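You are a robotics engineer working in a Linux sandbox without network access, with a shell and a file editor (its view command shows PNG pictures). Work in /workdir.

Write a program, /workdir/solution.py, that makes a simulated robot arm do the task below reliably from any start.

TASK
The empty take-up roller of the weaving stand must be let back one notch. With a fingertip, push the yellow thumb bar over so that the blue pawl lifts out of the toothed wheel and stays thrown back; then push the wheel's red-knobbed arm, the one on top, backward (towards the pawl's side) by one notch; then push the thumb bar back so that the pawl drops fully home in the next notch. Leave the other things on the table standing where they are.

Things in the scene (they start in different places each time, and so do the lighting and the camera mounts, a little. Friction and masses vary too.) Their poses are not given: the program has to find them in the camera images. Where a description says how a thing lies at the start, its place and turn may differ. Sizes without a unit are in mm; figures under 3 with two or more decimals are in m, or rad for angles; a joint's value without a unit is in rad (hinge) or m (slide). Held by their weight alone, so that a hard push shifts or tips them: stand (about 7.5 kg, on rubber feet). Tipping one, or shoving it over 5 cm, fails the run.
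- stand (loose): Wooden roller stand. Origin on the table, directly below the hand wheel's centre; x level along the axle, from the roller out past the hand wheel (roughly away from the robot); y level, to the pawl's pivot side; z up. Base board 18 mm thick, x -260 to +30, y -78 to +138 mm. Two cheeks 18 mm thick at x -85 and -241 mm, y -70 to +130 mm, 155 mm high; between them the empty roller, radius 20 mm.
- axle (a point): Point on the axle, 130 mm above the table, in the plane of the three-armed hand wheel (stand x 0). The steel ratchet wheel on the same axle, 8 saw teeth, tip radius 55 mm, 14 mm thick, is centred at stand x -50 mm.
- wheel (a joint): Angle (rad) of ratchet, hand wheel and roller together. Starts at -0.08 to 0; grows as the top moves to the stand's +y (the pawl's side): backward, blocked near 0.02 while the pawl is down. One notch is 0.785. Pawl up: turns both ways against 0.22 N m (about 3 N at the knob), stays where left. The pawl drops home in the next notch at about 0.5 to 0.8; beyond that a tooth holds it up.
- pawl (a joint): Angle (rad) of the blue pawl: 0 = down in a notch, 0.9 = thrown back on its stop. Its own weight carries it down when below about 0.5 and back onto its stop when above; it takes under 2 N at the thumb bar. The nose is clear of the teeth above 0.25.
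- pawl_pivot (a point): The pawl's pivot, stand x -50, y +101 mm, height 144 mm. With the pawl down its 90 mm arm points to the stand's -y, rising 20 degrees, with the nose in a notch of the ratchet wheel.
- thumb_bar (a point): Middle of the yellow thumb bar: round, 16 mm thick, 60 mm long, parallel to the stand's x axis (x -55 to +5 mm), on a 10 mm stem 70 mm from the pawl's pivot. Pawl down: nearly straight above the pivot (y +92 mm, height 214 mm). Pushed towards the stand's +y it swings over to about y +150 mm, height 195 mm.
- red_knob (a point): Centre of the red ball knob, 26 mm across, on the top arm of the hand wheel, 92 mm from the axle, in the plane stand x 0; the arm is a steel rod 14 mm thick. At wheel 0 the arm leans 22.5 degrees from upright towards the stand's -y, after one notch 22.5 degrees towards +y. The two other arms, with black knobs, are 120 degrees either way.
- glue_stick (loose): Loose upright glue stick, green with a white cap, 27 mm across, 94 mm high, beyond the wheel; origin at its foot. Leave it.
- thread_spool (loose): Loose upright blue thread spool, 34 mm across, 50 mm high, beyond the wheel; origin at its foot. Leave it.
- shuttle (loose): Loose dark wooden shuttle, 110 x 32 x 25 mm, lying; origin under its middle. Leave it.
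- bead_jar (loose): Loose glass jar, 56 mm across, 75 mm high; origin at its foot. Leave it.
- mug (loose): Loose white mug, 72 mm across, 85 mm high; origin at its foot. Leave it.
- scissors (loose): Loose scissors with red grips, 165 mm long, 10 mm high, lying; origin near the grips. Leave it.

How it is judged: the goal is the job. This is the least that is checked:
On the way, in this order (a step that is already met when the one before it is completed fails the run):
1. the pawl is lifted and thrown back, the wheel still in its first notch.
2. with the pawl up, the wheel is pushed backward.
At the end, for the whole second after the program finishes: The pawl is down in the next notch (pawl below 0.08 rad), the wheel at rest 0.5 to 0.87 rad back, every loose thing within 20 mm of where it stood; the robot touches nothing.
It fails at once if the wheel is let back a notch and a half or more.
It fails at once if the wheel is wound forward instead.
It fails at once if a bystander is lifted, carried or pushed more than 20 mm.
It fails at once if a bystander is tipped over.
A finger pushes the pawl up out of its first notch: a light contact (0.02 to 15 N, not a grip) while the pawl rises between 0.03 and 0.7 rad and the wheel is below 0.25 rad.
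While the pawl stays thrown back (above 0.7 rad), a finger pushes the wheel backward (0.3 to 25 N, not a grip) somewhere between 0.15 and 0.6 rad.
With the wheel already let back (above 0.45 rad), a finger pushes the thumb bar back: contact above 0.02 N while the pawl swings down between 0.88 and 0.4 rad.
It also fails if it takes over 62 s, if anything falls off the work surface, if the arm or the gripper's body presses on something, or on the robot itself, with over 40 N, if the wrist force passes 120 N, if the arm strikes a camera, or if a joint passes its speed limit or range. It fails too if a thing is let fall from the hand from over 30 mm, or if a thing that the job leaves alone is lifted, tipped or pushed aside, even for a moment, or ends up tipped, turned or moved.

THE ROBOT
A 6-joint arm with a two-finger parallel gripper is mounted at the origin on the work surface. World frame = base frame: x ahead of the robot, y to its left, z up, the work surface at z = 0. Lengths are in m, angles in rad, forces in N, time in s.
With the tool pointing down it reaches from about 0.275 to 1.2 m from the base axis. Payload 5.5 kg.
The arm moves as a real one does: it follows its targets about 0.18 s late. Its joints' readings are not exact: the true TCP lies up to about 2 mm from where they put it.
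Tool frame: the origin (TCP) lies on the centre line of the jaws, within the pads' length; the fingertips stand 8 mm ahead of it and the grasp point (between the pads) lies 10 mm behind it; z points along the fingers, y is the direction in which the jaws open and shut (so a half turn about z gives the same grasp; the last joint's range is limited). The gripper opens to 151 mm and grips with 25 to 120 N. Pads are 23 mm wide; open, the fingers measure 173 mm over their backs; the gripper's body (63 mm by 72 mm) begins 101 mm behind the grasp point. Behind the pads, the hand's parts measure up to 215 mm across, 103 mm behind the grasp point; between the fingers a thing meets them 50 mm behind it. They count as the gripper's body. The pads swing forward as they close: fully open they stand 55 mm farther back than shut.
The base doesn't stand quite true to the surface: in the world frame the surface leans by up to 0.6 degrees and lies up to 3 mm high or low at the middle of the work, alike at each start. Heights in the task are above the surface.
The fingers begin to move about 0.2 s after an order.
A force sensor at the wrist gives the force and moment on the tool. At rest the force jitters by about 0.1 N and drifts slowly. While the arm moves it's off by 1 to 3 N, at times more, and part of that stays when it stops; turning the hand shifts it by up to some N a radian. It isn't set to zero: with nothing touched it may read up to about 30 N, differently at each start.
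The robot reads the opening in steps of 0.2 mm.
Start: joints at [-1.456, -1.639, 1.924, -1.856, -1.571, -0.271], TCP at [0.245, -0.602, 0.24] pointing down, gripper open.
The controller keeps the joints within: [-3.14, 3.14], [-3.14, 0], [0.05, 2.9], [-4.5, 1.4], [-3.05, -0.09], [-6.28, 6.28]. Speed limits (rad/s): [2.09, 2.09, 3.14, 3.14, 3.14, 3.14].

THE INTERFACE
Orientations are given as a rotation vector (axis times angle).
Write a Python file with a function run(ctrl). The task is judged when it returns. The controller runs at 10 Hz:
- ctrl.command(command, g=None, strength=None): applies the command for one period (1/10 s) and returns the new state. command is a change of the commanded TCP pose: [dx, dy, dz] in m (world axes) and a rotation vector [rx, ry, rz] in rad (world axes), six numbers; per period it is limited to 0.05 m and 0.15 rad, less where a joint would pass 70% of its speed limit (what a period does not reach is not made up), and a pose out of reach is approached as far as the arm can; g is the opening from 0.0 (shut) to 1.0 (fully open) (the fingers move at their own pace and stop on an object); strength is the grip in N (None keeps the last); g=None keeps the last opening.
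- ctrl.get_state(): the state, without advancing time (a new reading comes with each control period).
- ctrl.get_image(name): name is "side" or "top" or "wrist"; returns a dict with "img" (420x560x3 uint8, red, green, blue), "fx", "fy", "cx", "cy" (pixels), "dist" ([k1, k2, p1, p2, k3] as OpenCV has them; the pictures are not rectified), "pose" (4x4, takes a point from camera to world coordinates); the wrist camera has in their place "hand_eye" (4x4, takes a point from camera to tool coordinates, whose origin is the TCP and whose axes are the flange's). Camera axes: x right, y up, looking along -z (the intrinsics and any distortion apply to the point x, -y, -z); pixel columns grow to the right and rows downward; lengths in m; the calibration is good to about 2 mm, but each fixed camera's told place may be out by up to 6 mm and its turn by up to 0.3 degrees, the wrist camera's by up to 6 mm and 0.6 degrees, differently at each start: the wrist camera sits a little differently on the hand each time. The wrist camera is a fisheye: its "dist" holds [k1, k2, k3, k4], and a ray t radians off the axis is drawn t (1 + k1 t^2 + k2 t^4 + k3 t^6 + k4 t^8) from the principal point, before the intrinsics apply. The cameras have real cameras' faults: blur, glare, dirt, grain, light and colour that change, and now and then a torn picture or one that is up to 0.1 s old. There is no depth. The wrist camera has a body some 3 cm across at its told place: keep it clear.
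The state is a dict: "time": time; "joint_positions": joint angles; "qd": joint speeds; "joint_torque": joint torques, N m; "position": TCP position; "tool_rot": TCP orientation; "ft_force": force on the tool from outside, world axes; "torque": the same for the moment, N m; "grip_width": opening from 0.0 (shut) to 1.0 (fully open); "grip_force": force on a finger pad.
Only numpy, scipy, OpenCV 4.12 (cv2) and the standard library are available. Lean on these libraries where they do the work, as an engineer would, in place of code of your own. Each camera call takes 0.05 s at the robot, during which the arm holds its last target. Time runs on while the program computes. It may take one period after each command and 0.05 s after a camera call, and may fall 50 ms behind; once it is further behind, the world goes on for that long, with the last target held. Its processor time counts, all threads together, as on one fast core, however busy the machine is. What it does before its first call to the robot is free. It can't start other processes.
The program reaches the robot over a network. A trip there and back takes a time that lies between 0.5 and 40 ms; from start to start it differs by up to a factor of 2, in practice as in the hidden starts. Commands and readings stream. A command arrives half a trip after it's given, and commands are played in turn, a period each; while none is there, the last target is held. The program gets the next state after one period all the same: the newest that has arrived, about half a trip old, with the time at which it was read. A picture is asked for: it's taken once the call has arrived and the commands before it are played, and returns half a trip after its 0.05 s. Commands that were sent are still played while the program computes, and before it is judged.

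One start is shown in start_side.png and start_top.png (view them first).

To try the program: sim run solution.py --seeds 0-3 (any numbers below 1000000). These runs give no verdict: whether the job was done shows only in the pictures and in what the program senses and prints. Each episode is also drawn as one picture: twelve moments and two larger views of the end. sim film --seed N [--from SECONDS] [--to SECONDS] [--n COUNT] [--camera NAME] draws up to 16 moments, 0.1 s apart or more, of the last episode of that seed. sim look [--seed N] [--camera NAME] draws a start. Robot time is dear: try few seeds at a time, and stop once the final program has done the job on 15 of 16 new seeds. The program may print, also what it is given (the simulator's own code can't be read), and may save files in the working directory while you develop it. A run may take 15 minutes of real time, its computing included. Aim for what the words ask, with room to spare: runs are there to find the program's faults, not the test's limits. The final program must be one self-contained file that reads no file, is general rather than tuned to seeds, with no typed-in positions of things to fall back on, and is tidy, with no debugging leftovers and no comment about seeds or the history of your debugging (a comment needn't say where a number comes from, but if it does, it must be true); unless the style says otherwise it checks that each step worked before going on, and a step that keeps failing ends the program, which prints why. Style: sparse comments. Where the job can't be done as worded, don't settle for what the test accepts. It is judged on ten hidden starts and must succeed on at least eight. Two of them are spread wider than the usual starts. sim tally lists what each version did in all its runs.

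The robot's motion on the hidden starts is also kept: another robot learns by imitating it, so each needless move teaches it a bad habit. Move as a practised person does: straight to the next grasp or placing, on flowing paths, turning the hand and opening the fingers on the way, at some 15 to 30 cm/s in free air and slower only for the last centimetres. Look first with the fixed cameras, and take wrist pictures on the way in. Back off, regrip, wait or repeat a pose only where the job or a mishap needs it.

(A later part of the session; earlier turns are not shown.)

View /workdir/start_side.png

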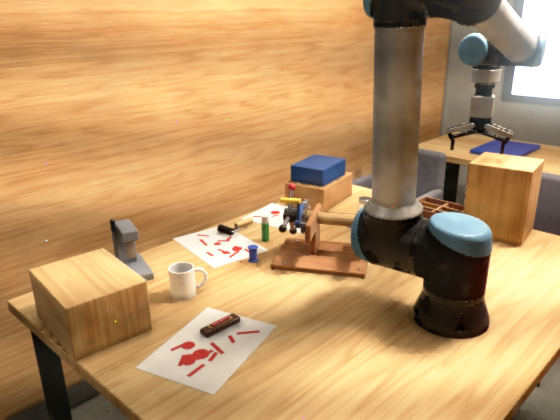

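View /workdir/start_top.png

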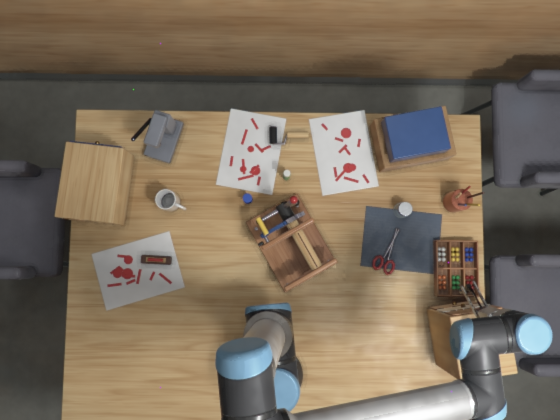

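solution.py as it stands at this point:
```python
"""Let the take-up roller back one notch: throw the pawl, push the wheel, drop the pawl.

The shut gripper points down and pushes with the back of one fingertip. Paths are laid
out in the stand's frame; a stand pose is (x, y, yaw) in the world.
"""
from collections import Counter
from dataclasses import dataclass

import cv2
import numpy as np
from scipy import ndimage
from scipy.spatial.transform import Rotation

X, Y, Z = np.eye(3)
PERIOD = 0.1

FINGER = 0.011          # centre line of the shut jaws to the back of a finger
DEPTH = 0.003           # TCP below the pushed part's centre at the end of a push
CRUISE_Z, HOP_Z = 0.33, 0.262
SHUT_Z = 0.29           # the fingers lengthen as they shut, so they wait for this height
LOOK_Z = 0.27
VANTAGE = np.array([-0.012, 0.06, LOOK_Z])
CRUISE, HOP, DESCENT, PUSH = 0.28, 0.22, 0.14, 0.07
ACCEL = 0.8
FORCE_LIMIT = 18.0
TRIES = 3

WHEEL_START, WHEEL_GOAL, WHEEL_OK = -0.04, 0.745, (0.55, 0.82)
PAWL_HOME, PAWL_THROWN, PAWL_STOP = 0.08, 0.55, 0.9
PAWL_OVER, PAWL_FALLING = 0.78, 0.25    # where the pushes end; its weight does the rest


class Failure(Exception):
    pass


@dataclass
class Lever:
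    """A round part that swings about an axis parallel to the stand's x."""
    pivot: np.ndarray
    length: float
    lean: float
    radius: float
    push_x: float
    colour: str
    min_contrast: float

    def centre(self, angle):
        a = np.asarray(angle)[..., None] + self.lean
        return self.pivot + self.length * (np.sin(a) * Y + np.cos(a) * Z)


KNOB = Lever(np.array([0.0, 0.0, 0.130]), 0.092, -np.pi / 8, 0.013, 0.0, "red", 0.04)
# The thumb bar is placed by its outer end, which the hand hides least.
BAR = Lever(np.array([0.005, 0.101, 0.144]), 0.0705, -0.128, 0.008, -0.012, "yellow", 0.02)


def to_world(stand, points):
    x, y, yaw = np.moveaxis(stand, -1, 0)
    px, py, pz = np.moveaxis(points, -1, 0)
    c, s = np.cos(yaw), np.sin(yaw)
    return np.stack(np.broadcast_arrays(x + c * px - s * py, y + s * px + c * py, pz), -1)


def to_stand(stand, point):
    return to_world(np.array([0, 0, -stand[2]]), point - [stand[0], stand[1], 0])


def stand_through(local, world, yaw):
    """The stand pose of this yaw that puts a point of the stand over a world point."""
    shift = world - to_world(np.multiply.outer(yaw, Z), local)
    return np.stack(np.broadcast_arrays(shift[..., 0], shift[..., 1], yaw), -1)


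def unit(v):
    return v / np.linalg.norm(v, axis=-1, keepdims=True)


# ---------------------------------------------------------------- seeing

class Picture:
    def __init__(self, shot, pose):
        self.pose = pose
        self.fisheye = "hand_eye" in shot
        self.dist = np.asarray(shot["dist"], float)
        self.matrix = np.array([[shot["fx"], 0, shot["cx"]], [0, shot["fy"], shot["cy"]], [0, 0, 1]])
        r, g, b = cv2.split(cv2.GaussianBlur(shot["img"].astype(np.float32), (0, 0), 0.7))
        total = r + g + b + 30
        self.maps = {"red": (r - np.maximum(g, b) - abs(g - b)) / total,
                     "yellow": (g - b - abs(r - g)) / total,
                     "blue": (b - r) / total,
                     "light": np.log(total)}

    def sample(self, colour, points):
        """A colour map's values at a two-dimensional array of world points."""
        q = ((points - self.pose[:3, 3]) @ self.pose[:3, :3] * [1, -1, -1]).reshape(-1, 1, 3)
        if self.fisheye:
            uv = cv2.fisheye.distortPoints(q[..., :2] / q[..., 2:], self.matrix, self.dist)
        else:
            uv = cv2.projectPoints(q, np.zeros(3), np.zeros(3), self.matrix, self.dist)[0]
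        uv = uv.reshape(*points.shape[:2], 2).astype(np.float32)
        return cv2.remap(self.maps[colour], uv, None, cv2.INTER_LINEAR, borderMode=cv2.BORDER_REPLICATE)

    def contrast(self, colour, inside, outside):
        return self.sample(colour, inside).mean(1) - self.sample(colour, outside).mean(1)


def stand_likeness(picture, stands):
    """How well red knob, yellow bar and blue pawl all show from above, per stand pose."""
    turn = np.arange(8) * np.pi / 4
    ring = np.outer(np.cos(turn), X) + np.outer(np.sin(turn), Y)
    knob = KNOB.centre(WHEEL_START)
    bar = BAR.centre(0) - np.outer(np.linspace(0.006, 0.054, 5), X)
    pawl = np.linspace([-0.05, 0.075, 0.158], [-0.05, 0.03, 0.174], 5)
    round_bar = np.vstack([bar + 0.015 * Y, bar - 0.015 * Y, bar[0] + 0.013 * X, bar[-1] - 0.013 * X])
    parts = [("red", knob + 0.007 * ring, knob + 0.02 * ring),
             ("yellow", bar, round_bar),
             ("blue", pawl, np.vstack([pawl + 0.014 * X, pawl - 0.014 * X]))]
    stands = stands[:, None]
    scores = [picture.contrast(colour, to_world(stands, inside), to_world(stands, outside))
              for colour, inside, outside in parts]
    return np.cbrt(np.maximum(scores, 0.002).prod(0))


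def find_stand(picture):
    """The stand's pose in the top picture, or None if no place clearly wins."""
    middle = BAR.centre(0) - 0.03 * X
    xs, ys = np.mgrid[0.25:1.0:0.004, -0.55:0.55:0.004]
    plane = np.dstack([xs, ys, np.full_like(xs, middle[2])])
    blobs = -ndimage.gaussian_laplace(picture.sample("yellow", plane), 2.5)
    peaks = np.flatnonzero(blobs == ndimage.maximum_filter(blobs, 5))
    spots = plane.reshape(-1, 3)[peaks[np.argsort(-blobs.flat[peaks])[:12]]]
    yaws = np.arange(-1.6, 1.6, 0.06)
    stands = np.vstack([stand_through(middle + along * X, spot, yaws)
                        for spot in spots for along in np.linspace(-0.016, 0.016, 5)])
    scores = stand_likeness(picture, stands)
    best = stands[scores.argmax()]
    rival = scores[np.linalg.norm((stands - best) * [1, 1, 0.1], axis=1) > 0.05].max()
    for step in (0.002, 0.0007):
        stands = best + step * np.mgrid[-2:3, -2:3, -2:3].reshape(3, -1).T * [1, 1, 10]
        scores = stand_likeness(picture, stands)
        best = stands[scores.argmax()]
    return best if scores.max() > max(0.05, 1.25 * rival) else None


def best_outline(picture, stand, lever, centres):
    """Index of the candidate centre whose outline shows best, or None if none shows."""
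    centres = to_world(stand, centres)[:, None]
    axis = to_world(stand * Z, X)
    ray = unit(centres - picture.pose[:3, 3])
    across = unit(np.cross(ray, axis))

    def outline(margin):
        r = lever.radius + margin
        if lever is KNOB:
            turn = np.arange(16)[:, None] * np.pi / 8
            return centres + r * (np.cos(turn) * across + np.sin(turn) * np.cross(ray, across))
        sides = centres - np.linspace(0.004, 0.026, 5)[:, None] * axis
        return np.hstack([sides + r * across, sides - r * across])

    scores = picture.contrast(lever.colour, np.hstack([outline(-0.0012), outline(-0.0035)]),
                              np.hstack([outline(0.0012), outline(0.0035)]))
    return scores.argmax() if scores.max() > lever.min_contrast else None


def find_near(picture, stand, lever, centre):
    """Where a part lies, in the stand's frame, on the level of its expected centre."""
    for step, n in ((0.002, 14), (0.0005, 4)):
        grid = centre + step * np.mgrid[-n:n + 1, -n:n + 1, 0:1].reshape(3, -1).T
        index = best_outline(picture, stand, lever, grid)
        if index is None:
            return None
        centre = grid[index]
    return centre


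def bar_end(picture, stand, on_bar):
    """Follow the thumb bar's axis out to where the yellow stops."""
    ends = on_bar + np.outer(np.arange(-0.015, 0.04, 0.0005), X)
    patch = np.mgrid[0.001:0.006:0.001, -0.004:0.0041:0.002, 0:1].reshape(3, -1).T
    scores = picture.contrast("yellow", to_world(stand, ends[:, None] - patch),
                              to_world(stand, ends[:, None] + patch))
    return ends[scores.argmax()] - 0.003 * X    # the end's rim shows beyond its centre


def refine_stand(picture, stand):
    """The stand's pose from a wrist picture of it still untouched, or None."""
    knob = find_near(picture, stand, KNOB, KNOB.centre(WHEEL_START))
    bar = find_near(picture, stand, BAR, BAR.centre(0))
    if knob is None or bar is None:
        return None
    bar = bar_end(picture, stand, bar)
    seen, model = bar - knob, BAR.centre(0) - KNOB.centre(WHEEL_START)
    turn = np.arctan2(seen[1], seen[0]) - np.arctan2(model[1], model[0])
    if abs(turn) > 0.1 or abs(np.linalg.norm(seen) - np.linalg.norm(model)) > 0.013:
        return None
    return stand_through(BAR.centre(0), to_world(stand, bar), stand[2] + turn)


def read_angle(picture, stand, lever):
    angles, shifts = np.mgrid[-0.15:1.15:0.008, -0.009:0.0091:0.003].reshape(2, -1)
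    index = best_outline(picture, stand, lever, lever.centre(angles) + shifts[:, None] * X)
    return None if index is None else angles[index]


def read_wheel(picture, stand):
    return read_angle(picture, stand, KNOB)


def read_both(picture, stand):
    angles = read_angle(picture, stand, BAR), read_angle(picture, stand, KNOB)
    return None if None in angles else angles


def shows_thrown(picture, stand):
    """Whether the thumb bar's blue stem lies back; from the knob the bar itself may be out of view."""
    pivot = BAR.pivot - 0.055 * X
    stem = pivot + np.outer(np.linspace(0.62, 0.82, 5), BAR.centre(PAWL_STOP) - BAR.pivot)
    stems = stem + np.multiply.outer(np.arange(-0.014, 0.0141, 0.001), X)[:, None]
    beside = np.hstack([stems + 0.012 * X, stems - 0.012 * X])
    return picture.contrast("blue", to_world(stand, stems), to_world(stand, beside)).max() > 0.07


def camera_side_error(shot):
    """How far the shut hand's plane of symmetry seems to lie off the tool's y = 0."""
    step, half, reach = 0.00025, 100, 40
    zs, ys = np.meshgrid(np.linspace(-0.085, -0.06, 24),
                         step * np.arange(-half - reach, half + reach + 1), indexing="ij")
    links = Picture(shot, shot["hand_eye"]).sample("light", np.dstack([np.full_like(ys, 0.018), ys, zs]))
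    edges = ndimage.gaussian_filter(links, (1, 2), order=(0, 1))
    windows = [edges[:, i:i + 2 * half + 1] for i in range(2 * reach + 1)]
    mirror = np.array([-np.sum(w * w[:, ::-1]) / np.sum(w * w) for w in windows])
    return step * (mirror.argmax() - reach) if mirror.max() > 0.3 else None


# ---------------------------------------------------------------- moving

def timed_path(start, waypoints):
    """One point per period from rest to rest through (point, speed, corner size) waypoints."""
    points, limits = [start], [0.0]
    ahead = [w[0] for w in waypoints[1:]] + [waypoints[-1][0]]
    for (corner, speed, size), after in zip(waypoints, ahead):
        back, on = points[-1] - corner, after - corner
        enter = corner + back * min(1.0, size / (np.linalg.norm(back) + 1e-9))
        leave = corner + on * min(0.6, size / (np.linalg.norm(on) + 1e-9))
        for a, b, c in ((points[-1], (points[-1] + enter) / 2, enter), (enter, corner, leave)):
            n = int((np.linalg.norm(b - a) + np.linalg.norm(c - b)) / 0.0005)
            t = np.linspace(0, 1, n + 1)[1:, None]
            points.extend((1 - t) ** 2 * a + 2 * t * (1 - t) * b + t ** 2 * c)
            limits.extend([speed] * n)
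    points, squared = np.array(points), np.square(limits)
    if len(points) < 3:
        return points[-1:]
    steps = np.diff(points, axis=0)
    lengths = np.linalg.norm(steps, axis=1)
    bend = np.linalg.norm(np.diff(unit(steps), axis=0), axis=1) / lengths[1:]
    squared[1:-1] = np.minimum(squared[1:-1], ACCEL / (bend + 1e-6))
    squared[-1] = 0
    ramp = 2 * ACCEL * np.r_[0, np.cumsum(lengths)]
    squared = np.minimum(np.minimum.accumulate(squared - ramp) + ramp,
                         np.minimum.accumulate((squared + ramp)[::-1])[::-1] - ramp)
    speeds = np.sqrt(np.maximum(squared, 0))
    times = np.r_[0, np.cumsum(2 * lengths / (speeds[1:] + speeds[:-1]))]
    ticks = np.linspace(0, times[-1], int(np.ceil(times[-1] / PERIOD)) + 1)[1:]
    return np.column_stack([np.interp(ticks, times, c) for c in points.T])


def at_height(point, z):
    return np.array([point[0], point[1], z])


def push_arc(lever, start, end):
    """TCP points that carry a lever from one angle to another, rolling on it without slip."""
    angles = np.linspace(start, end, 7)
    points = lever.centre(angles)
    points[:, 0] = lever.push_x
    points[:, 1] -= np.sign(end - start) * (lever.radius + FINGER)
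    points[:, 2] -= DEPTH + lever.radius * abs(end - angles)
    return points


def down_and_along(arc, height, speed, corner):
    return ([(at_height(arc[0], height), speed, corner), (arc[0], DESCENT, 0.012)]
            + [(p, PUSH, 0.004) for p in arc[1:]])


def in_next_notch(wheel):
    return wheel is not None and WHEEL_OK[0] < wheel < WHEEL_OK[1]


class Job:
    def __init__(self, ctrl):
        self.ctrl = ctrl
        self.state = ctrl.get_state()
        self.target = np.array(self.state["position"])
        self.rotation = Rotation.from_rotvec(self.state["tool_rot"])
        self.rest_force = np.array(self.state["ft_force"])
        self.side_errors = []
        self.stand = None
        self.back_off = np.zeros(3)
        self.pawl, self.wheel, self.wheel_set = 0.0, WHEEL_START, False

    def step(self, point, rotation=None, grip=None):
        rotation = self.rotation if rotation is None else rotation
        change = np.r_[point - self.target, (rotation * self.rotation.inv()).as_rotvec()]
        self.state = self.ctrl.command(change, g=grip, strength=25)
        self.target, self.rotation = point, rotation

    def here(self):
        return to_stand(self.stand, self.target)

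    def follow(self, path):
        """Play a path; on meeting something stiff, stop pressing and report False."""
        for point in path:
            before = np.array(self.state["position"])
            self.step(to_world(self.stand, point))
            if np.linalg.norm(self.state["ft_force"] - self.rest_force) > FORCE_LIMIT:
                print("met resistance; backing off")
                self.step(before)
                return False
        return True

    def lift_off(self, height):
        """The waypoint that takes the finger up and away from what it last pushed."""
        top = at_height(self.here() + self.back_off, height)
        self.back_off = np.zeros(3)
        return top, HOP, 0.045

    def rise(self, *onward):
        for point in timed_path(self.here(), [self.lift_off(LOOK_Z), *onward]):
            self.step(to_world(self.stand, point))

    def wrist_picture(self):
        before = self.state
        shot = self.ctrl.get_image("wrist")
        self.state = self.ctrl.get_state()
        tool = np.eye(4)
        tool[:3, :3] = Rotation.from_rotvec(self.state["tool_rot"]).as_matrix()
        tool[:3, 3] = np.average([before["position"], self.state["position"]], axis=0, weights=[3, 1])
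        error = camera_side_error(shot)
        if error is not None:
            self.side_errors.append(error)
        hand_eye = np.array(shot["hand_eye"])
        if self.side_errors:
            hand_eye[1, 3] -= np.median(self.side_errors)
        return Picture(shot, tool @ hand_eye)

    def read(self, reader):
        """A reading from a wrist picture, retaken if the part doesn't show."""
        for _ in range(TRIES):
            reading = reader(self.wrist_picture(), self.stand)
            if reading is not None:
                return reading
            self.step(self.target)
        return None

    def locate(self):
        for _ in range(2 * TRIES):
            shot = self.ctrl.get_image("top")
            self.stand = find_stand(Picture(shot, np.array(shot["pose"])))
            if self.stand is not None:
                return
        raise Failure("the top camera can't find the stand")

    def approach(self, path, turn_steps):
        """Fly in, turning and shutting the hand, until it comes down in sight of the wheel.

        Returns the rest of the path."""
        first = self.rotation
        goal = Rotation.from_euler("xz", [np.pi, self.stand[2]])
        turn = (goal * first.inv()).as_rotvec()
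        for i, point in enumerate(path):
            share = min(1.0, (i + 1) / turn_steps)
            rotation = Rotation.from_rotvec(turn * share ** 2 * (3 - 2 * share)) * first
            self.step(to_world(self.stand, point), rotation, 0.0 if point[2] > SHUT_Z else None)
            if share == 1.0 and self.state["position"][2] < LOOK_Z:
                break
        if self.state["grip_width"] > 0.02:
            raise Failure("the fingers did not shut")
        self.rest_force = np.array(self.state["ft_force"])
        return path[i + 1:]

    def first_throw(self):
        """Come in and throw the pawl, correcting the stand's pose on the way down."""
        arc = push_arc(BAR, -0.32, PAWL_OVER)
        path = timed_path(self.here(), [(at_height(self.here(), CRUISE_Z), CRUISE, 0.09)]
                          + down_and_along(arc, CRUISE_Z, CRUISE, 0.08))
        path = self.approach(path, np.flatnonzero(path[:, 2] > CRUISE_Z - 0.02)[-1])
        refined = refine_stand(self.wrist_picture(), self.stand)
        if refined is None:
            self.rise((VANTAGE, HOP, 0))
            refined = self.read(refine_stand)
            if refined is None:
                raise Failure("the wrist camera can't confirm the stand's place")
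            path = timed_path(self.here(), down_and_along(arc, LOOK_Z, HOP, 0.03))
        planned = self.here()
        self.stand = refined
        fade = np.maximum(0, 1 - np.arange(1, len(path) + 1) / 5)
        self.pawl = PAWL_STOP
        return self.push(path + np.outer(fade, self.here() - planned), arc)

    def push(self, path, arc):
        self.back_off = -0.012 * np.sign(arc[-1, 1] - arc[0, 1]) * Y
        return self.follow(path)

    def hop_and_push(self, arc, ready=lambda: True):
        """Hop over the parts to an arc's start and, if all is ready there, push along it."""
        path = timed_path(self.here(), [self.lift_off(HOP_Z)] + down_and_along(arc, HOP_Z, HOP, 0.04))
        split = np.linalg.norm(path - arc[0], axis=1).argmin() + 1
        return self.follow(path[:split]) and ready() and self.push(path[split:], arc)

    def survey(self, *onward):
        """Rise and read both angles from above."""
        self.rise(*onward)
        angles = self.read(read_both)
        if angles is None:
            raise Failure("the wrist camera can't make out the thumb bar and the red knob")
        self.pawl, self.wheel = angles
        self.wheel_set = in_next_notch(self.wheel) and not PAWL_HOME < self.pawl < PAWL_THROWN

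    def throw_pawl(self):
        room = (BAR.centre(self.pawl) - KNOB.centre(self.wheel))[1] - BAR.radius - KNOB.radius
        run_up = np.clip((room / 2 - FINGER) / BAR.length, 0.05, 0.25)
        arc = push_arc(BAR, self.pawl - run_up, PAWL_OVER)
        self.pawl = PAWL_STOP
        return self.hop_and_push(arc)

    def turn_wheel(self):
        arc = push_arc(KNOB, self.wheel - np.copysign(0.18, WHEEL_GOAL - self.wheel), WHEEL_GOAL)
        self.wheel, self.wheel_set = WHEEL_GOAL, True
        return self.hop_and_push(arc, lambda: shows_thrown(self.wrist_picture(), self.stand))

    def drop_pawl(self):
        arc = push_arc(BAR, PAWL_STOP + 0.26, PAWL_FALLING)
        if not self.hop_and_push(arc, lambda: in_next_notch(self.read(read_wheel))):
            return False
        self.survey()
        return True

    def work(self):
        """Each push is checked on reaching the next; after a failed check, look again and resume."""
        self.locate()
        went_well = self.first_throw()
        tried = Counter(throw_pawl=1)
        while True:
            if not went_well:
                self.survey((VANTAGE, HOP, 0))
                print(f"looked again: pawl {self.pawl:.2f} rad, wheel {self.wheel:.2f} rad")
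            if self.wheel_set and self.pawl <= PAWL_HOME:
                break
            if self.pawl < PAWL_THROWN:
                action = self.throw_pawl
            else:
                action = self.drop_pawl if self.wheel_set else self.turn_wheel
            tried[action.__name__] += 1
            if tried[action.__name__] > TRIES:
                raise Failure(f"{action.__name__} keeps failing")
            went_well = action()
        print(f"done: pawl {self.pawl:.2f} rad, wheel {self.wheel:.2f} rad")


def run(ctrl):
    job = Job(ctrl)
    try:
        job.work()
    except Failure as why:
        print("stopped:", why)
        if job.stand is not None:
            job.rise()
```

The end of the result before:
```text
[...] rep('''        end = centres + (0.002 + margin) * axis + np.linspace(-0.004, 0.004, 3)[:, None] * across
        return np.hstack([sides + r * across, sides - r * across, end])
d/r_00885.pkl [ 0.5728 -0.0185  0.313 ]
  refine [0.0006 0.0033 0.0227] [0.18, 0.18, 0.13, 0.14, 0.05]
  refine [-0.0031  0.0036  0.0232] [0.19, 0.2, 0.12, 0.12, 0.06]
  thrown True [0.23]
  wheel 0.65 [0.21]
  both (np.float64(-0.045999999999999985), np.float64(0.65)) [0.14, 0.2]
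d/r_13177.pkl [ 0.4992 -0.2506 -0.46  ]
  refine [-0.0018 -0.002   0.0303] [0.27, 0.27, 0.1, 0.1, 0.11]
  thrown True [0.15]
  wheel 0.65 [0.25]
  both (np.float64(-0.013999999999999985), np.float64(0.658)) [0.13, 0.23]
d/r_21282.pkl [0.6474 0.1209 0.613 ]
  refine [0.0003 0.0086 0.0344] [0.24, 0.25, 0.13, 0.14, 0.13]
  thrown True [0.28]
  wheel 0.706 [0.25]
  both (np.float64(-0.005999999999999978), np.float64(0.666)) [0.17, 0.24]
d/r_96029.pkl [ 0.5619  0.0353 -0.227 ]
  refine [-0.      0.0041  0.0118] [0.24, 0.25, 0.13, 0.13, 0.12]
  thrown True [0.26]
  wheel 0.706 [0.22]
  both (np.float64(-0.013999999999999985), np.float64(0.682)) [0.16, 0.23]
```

```bash
cd /workdir; sed -i 's/ends\[scores.argmax()\] - 0.003 \* X /ends[scores.argmax()] - 0.0015 * X /' solution.py
cat solution.py wrap.txt > fault.py; cat >> fault.py <<'E'
_arc=push_arc;_seen=set()
def push_arc(lever,start,end):
    k=(lever.colour,end)
    if k not in _seen:
        _seen.add(k);end={PAWL_OVER:.25,WHEEL_GOAL:.95,PAWL_FALLING:.8}[end]
    return _arc(lever,start,end)
E
sim run fault.py --seeds 100
```

```text
seed 100: ran (19.36 s, 0.07 s of it while the program computed)
  peaks (forces smoothed over 0.04 s; joint_speed as a share of its limit): {'wrist_N': 4.51, 'joint_speed': 0.26}
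  printed:
    looked again: pawl 0.07 rad, wheel 0.04 rad
    done: pawl -0.01 rad, wheel 0.68 rad
    find_stand [ 0.5937 -0.0152 -0.574 ]; camera_side 0.001; refine_stan [ 0.593  -0.0029 -0.555 ]; camera_side 0.001; shows_throw 0.0; camera_side 0.001; read_both [0.074 0.042]; camera_side 0.001; shows_throw 1.0; camera_side 0.001; read_wheel 0.69; camera_side 0.001; read_both [0.882 0.698]; camera_side 0.001; read_wheel 0.682; camera_side 0.0012; read_both [-0.006  0.682]
     touch t=4.6 [-11.8  80.5 210. ] -> [-12.1  87.6 218.9] pad 0.2 ft 1.8
     touch t=8.6 [-12.   75.6 205.5] -> [-11.9 109.2 203.4] pad 0.3 ft 1.8
     touch t=11.4 [  0.  -55.  204.5] -> [ -0.4   5.3 220.9] pad 1.8 ft 5.3
     touch t=14.7 [-11.9 167.  193.1] -> [-12.2 165.4 202.3] pad 0.1 ft 1.9
     touch t=16.9 [-11.9 165.6 189.5] -> [-11.9 143.9 205.1] pad 0.4 ft 1.2
    d/r_01006.pkl
seed 100 drawn, picture: /workdir/pics/film_10_100.png
1 run
```

```bash
cd /workdir; head -8 ed.py > ed3.py; cat >> ed3.py <<'E'
rep('''    def rise(self, *onward):
        for point in timed_path(self.here(), [self.lift_off(LOOK_Z), *onward]):
            self.step(to_world(self.stand, point))
''','''    def rise(self):
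        for point in timed_path(self.here(), [self.lift_off(LOOK_Z)]):
            self.step(to_world(self.stand, point))

    def go_to_vantage(self):
        path = timed_path(self.here(), [self.lift_off(LOOK_Z), (VANTAGE, HOP, 0)])
        for point in [*path, VANTAGE, VANTAGE]:    # the arm lags by two periods
            self.step(to_world(self.stand, point))
''')
rep("            self.rise((VANTAGE, HOP, 0))\n","            self.go_to_vantage()\n")
rep('''    def survey(self, *onward):
        """Rise and read both angles from above."""
        self.rise(*onward)
''','''    def survey(self):
''')
rep("        self.survey()\n        return True","        self.rise()\n        self.survey()\n        return True")
rep("                self.survey((VANTAGE, HOP, 0))\n","                self.go_to_vantage()\n                self.survey()\n")
open('solution.py','w').write(s)
E
python3 ed3.py
cat solution.py wrap.txt > fault.py; cat >> fault.py <<'E'
_arc=push_arc;_seen=set()
def push_arc(lever,start,end):
    if lever is KNOB and not _seen:
        _seen.add(1);end=.95
    return _arc(lever,start,end)
E
sim run fault.py --seeds 101
```

```text
seed 101: ran (17.17 s, 0.07 s of it while the program computed)
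  peaks (forces smoothed over 0.04 s; joint_speed as a share of its limit): {'wrist_N': 3.99, 'joint_speed': 0.27}
  printed:
    looked again: pawl 0.91 rad, wheel 0.90 rad
    looked again: pawl 0.92 rad, wheel 0.91 rad
    looked again: pawl 0.94 rad, wheel 0.91 rad
    stopped: turn_wheel keeps failing
    find_stand [ 0.5856 -0.065   0.067 ]; camera_side 0.0015; refine_stan [ 0.5813 -0.0634  0.0866]; camera_side 0.0018; shows_throw 1.0; camera_side 0.0018; read_wheel 0.898; camera_side 0.0018; read_both [0.906 0.898]; camera_side 0.0018; shows_throw 0.0; camera_side 0.0015; read_both [0.922 0.906]; camera_side 0.0018; shows_throw 0.0; camera_side 0.0018; read_both [0.938 0.914]
     touch t=4.3 [-11.8  75.6 204.7] -> [-11.9 109.3 203.3] pad 0.1 ft 2.3
     touch t=7.1 [ -0.  -64.1 196.8] -> [ -0.1  22.4 207.5] pad 1.6 ft 5.0
    d/r_78537.pkl
seed 101 drawn, picture: /workdir/pics/film_11_101.png
1 run
```

```bash
cd /workdir; head -8 ed.py > ed4.py; cat >> ed4.py <<'E'
cut('    def turn_wheel','    def drop_pawl','''    def turn_wheel(self):
        """Push the wheel back, or forward if it has gone too far; the pawl can only block the former."""
        way = 1 if self.wheel < WHEEL_GOAL else -1
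        arc = push_arc(KNOB, self.wheel - way * 0.18, WHEEL_GOAL + way * WHEEL_SHORTFALL)
        self.wheel, self.wheel_set = WHEEL_GOAL, True
        return self.hop_and_push(arc, lambda: way < 0 or shows_thrown(self.wrist_picture(), self.stand))

''')
rep("-0.04, 0.745, (0.55, 0.82)\n","-0.04, 0.70, (0.55, 0.82)\nWHEEL_SHORTFALL = 0.05                  # the lagging arm rounds off the end of a push\n")
open('solution.py','w').write(s)
E
python3 ed4.py
cat solution.py wrap.txt > fault.py; cat >> fault.py <<'E'
_arc=push_arc;_seen=set()
def push_arc(lever,start,end):
    if lever is KNOB and not _seen:
        _seen.add(1);end=.95
    return _arc(lever,start,end)
E
sim run fault.py --seeds 101; cat solution.py wrap.txt > dev.py; sim run dev.py --seeds 23,74,11
```

```text
seed 101: ran (17.73 s, 0.07 s of it while the program computed)
  peaks (forces smoothed over 0.04 s; joint_speed as a share of its limit): {'wrist_N': 4.12, 'joint_speed': 0.27}
  printed:
    looked again: pawl 0.91 rad, wheel 0.90 rad
    done: pawl -0.01 rad, wheel 0.66 rad
    find_stand [ 0.5856 -0.065   0.067 ]; camera_side 0.0015; refine_stan [ 0.5813 -0.0634  0.0866]; camera_side 0.0018; shows_throw 1.0; camera_side 0.0018; read_wheel 0.898; camera_side 0.0018; read_both [0.906 0.898]; camera_side 0.0018; read_wheel 0.65; camera_side 0.0018; read_both [-0.014  0.658]
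     touch t=4.3 [-11.8  75.6 204.7] -> [-11.9 109.3 203.3] pad 0.1 ft 2.3
     touch t=7.1 [ -0.  -64.1 196.8] -> [ -0.1  22.4 207.5] pad 1.6 ft 5.0
     touch t=13.0 [ -0.1  68.  204.6] -> [ -0.2  49.7 216.8] pad 1.7 ft 4.2
     touch t=15.3 [-12.  166.2 188.9] -> [-11.9 150.2 201.5] pad 0.3 ft 2.1
    d/r_78537.pkl
seed 101 drawn, picture: /workdir/pics/film_12_101.png
1 run
seed 23: ran (12.82 s, 0.07 s of it while the program computed)
  peaks (forces smoothed over 0.04 s; joint_speed as a share of its limit): {'wrist_N': 5.24, 'joint_speed': 0.26}
  printed:
    done: pawl -0.04 rad, wheel 0.66 rad
    find_stand [ 0.5683 -0.0889 -0.706 ]; camera_side 0.0018; refine_stan [ 0.5673 -0.0815 -0.7013]; camera_side 0.0018; shows_throw 1.0; camera_side 0.0018; read_wheel 0.658; camera_side 0.0018; read_both [-0.038  0.658]
     touch t=4.2 [-11.8  74.8 204.7] -> [-12.  109.1 203.3] pad 0.3 ft 2.1
     touch t=7.1 [ -0.  -60.3 201.3] -> [ -0.5   5.6 221. ] pad 1.6 ft 6.3
     touch t=10.3 [-12.  166.5 188.7] -> [-11.9 144.3 204.8] pad 0.6 ft 1.6
    d/r_58247.pkl
seed 74: ran (13.43 s, 0.08 s of it while the program computed)
  peaks (forces smoothed over 0.04 s; joint_speed as a share of its limit): {'wrist_N': 5.02, 'joint_speed': 0.3}
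  printed:
    done: pawl 0.01 rad, wheel 0.71 rad
    find_stand [0.617  0.1269 0.66  ]; camera_side 0.0012; refine_stan [0.6258 0.1356 0.6791]; camera_side 0.0015; shows_throw 1.0; camera_side 0.0012; read_wheel 0.714; camera_side 0.0012; read_both [0.01  0.714]
     touch t=4.8 [-12.3  74.8 204.6] -> [-11.9 109.  203.4] pad 0.6 ft 1.3
     touch t=7.7 [ -0.  -60.1 201.4] -> [ -0.4   6.  221.3] pad 1.5 ft 5.0
     touch t=11.0 [-12.  166.4 188.6] -> [-12.  150.3 201.4] pad 0.1 ft 0.9
    d/r_43428.pkl
seed 11: ran (13.32 s, 0.07 s of it while the program computed)
  peaks (forces smoothed over 0.04 s; joint_speed as a share of its limit): {'wrist_N': 4.57, 'joint_speed': 0.32}
  printed:
    done: pawl -0.01 rad, wheel 0.68 rad
    find_stand [ 0.5279  0.0957 -0.027 ]; camera_side 0.0032; refine_stan [0.5382 0.0973 0.0032]; camera_side 0.0032; shows_throw 1.0; camera_side 0.0032; read_wheel 0.746; camera_side 0.0032; read_both [-0.006  0.682]
     touch t=4.7 [-12.2  75.  204.7] -> [-11.9 109.1 203.3] pad 0.2 ft 2.5
     touch t=7.6 [ -0.  -60.3 201.4] -> [ -0.4   5.8 221.2] pad 1.6 ft 5.7
     touch t=10.8 [-12.  166.4 188.7] -> [-12.  150.4 201.4] pad 0.1 ft 1.9
    d/r_00265.pkl
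seed 11 drawn, picture: /workdir/pics/film_15_11.png
seed 23 drawn, picture: /workdir/pics/film_15_23.png
seed 74 drawn, picture: /workdir/pics/film_15_74.png
3 run
```

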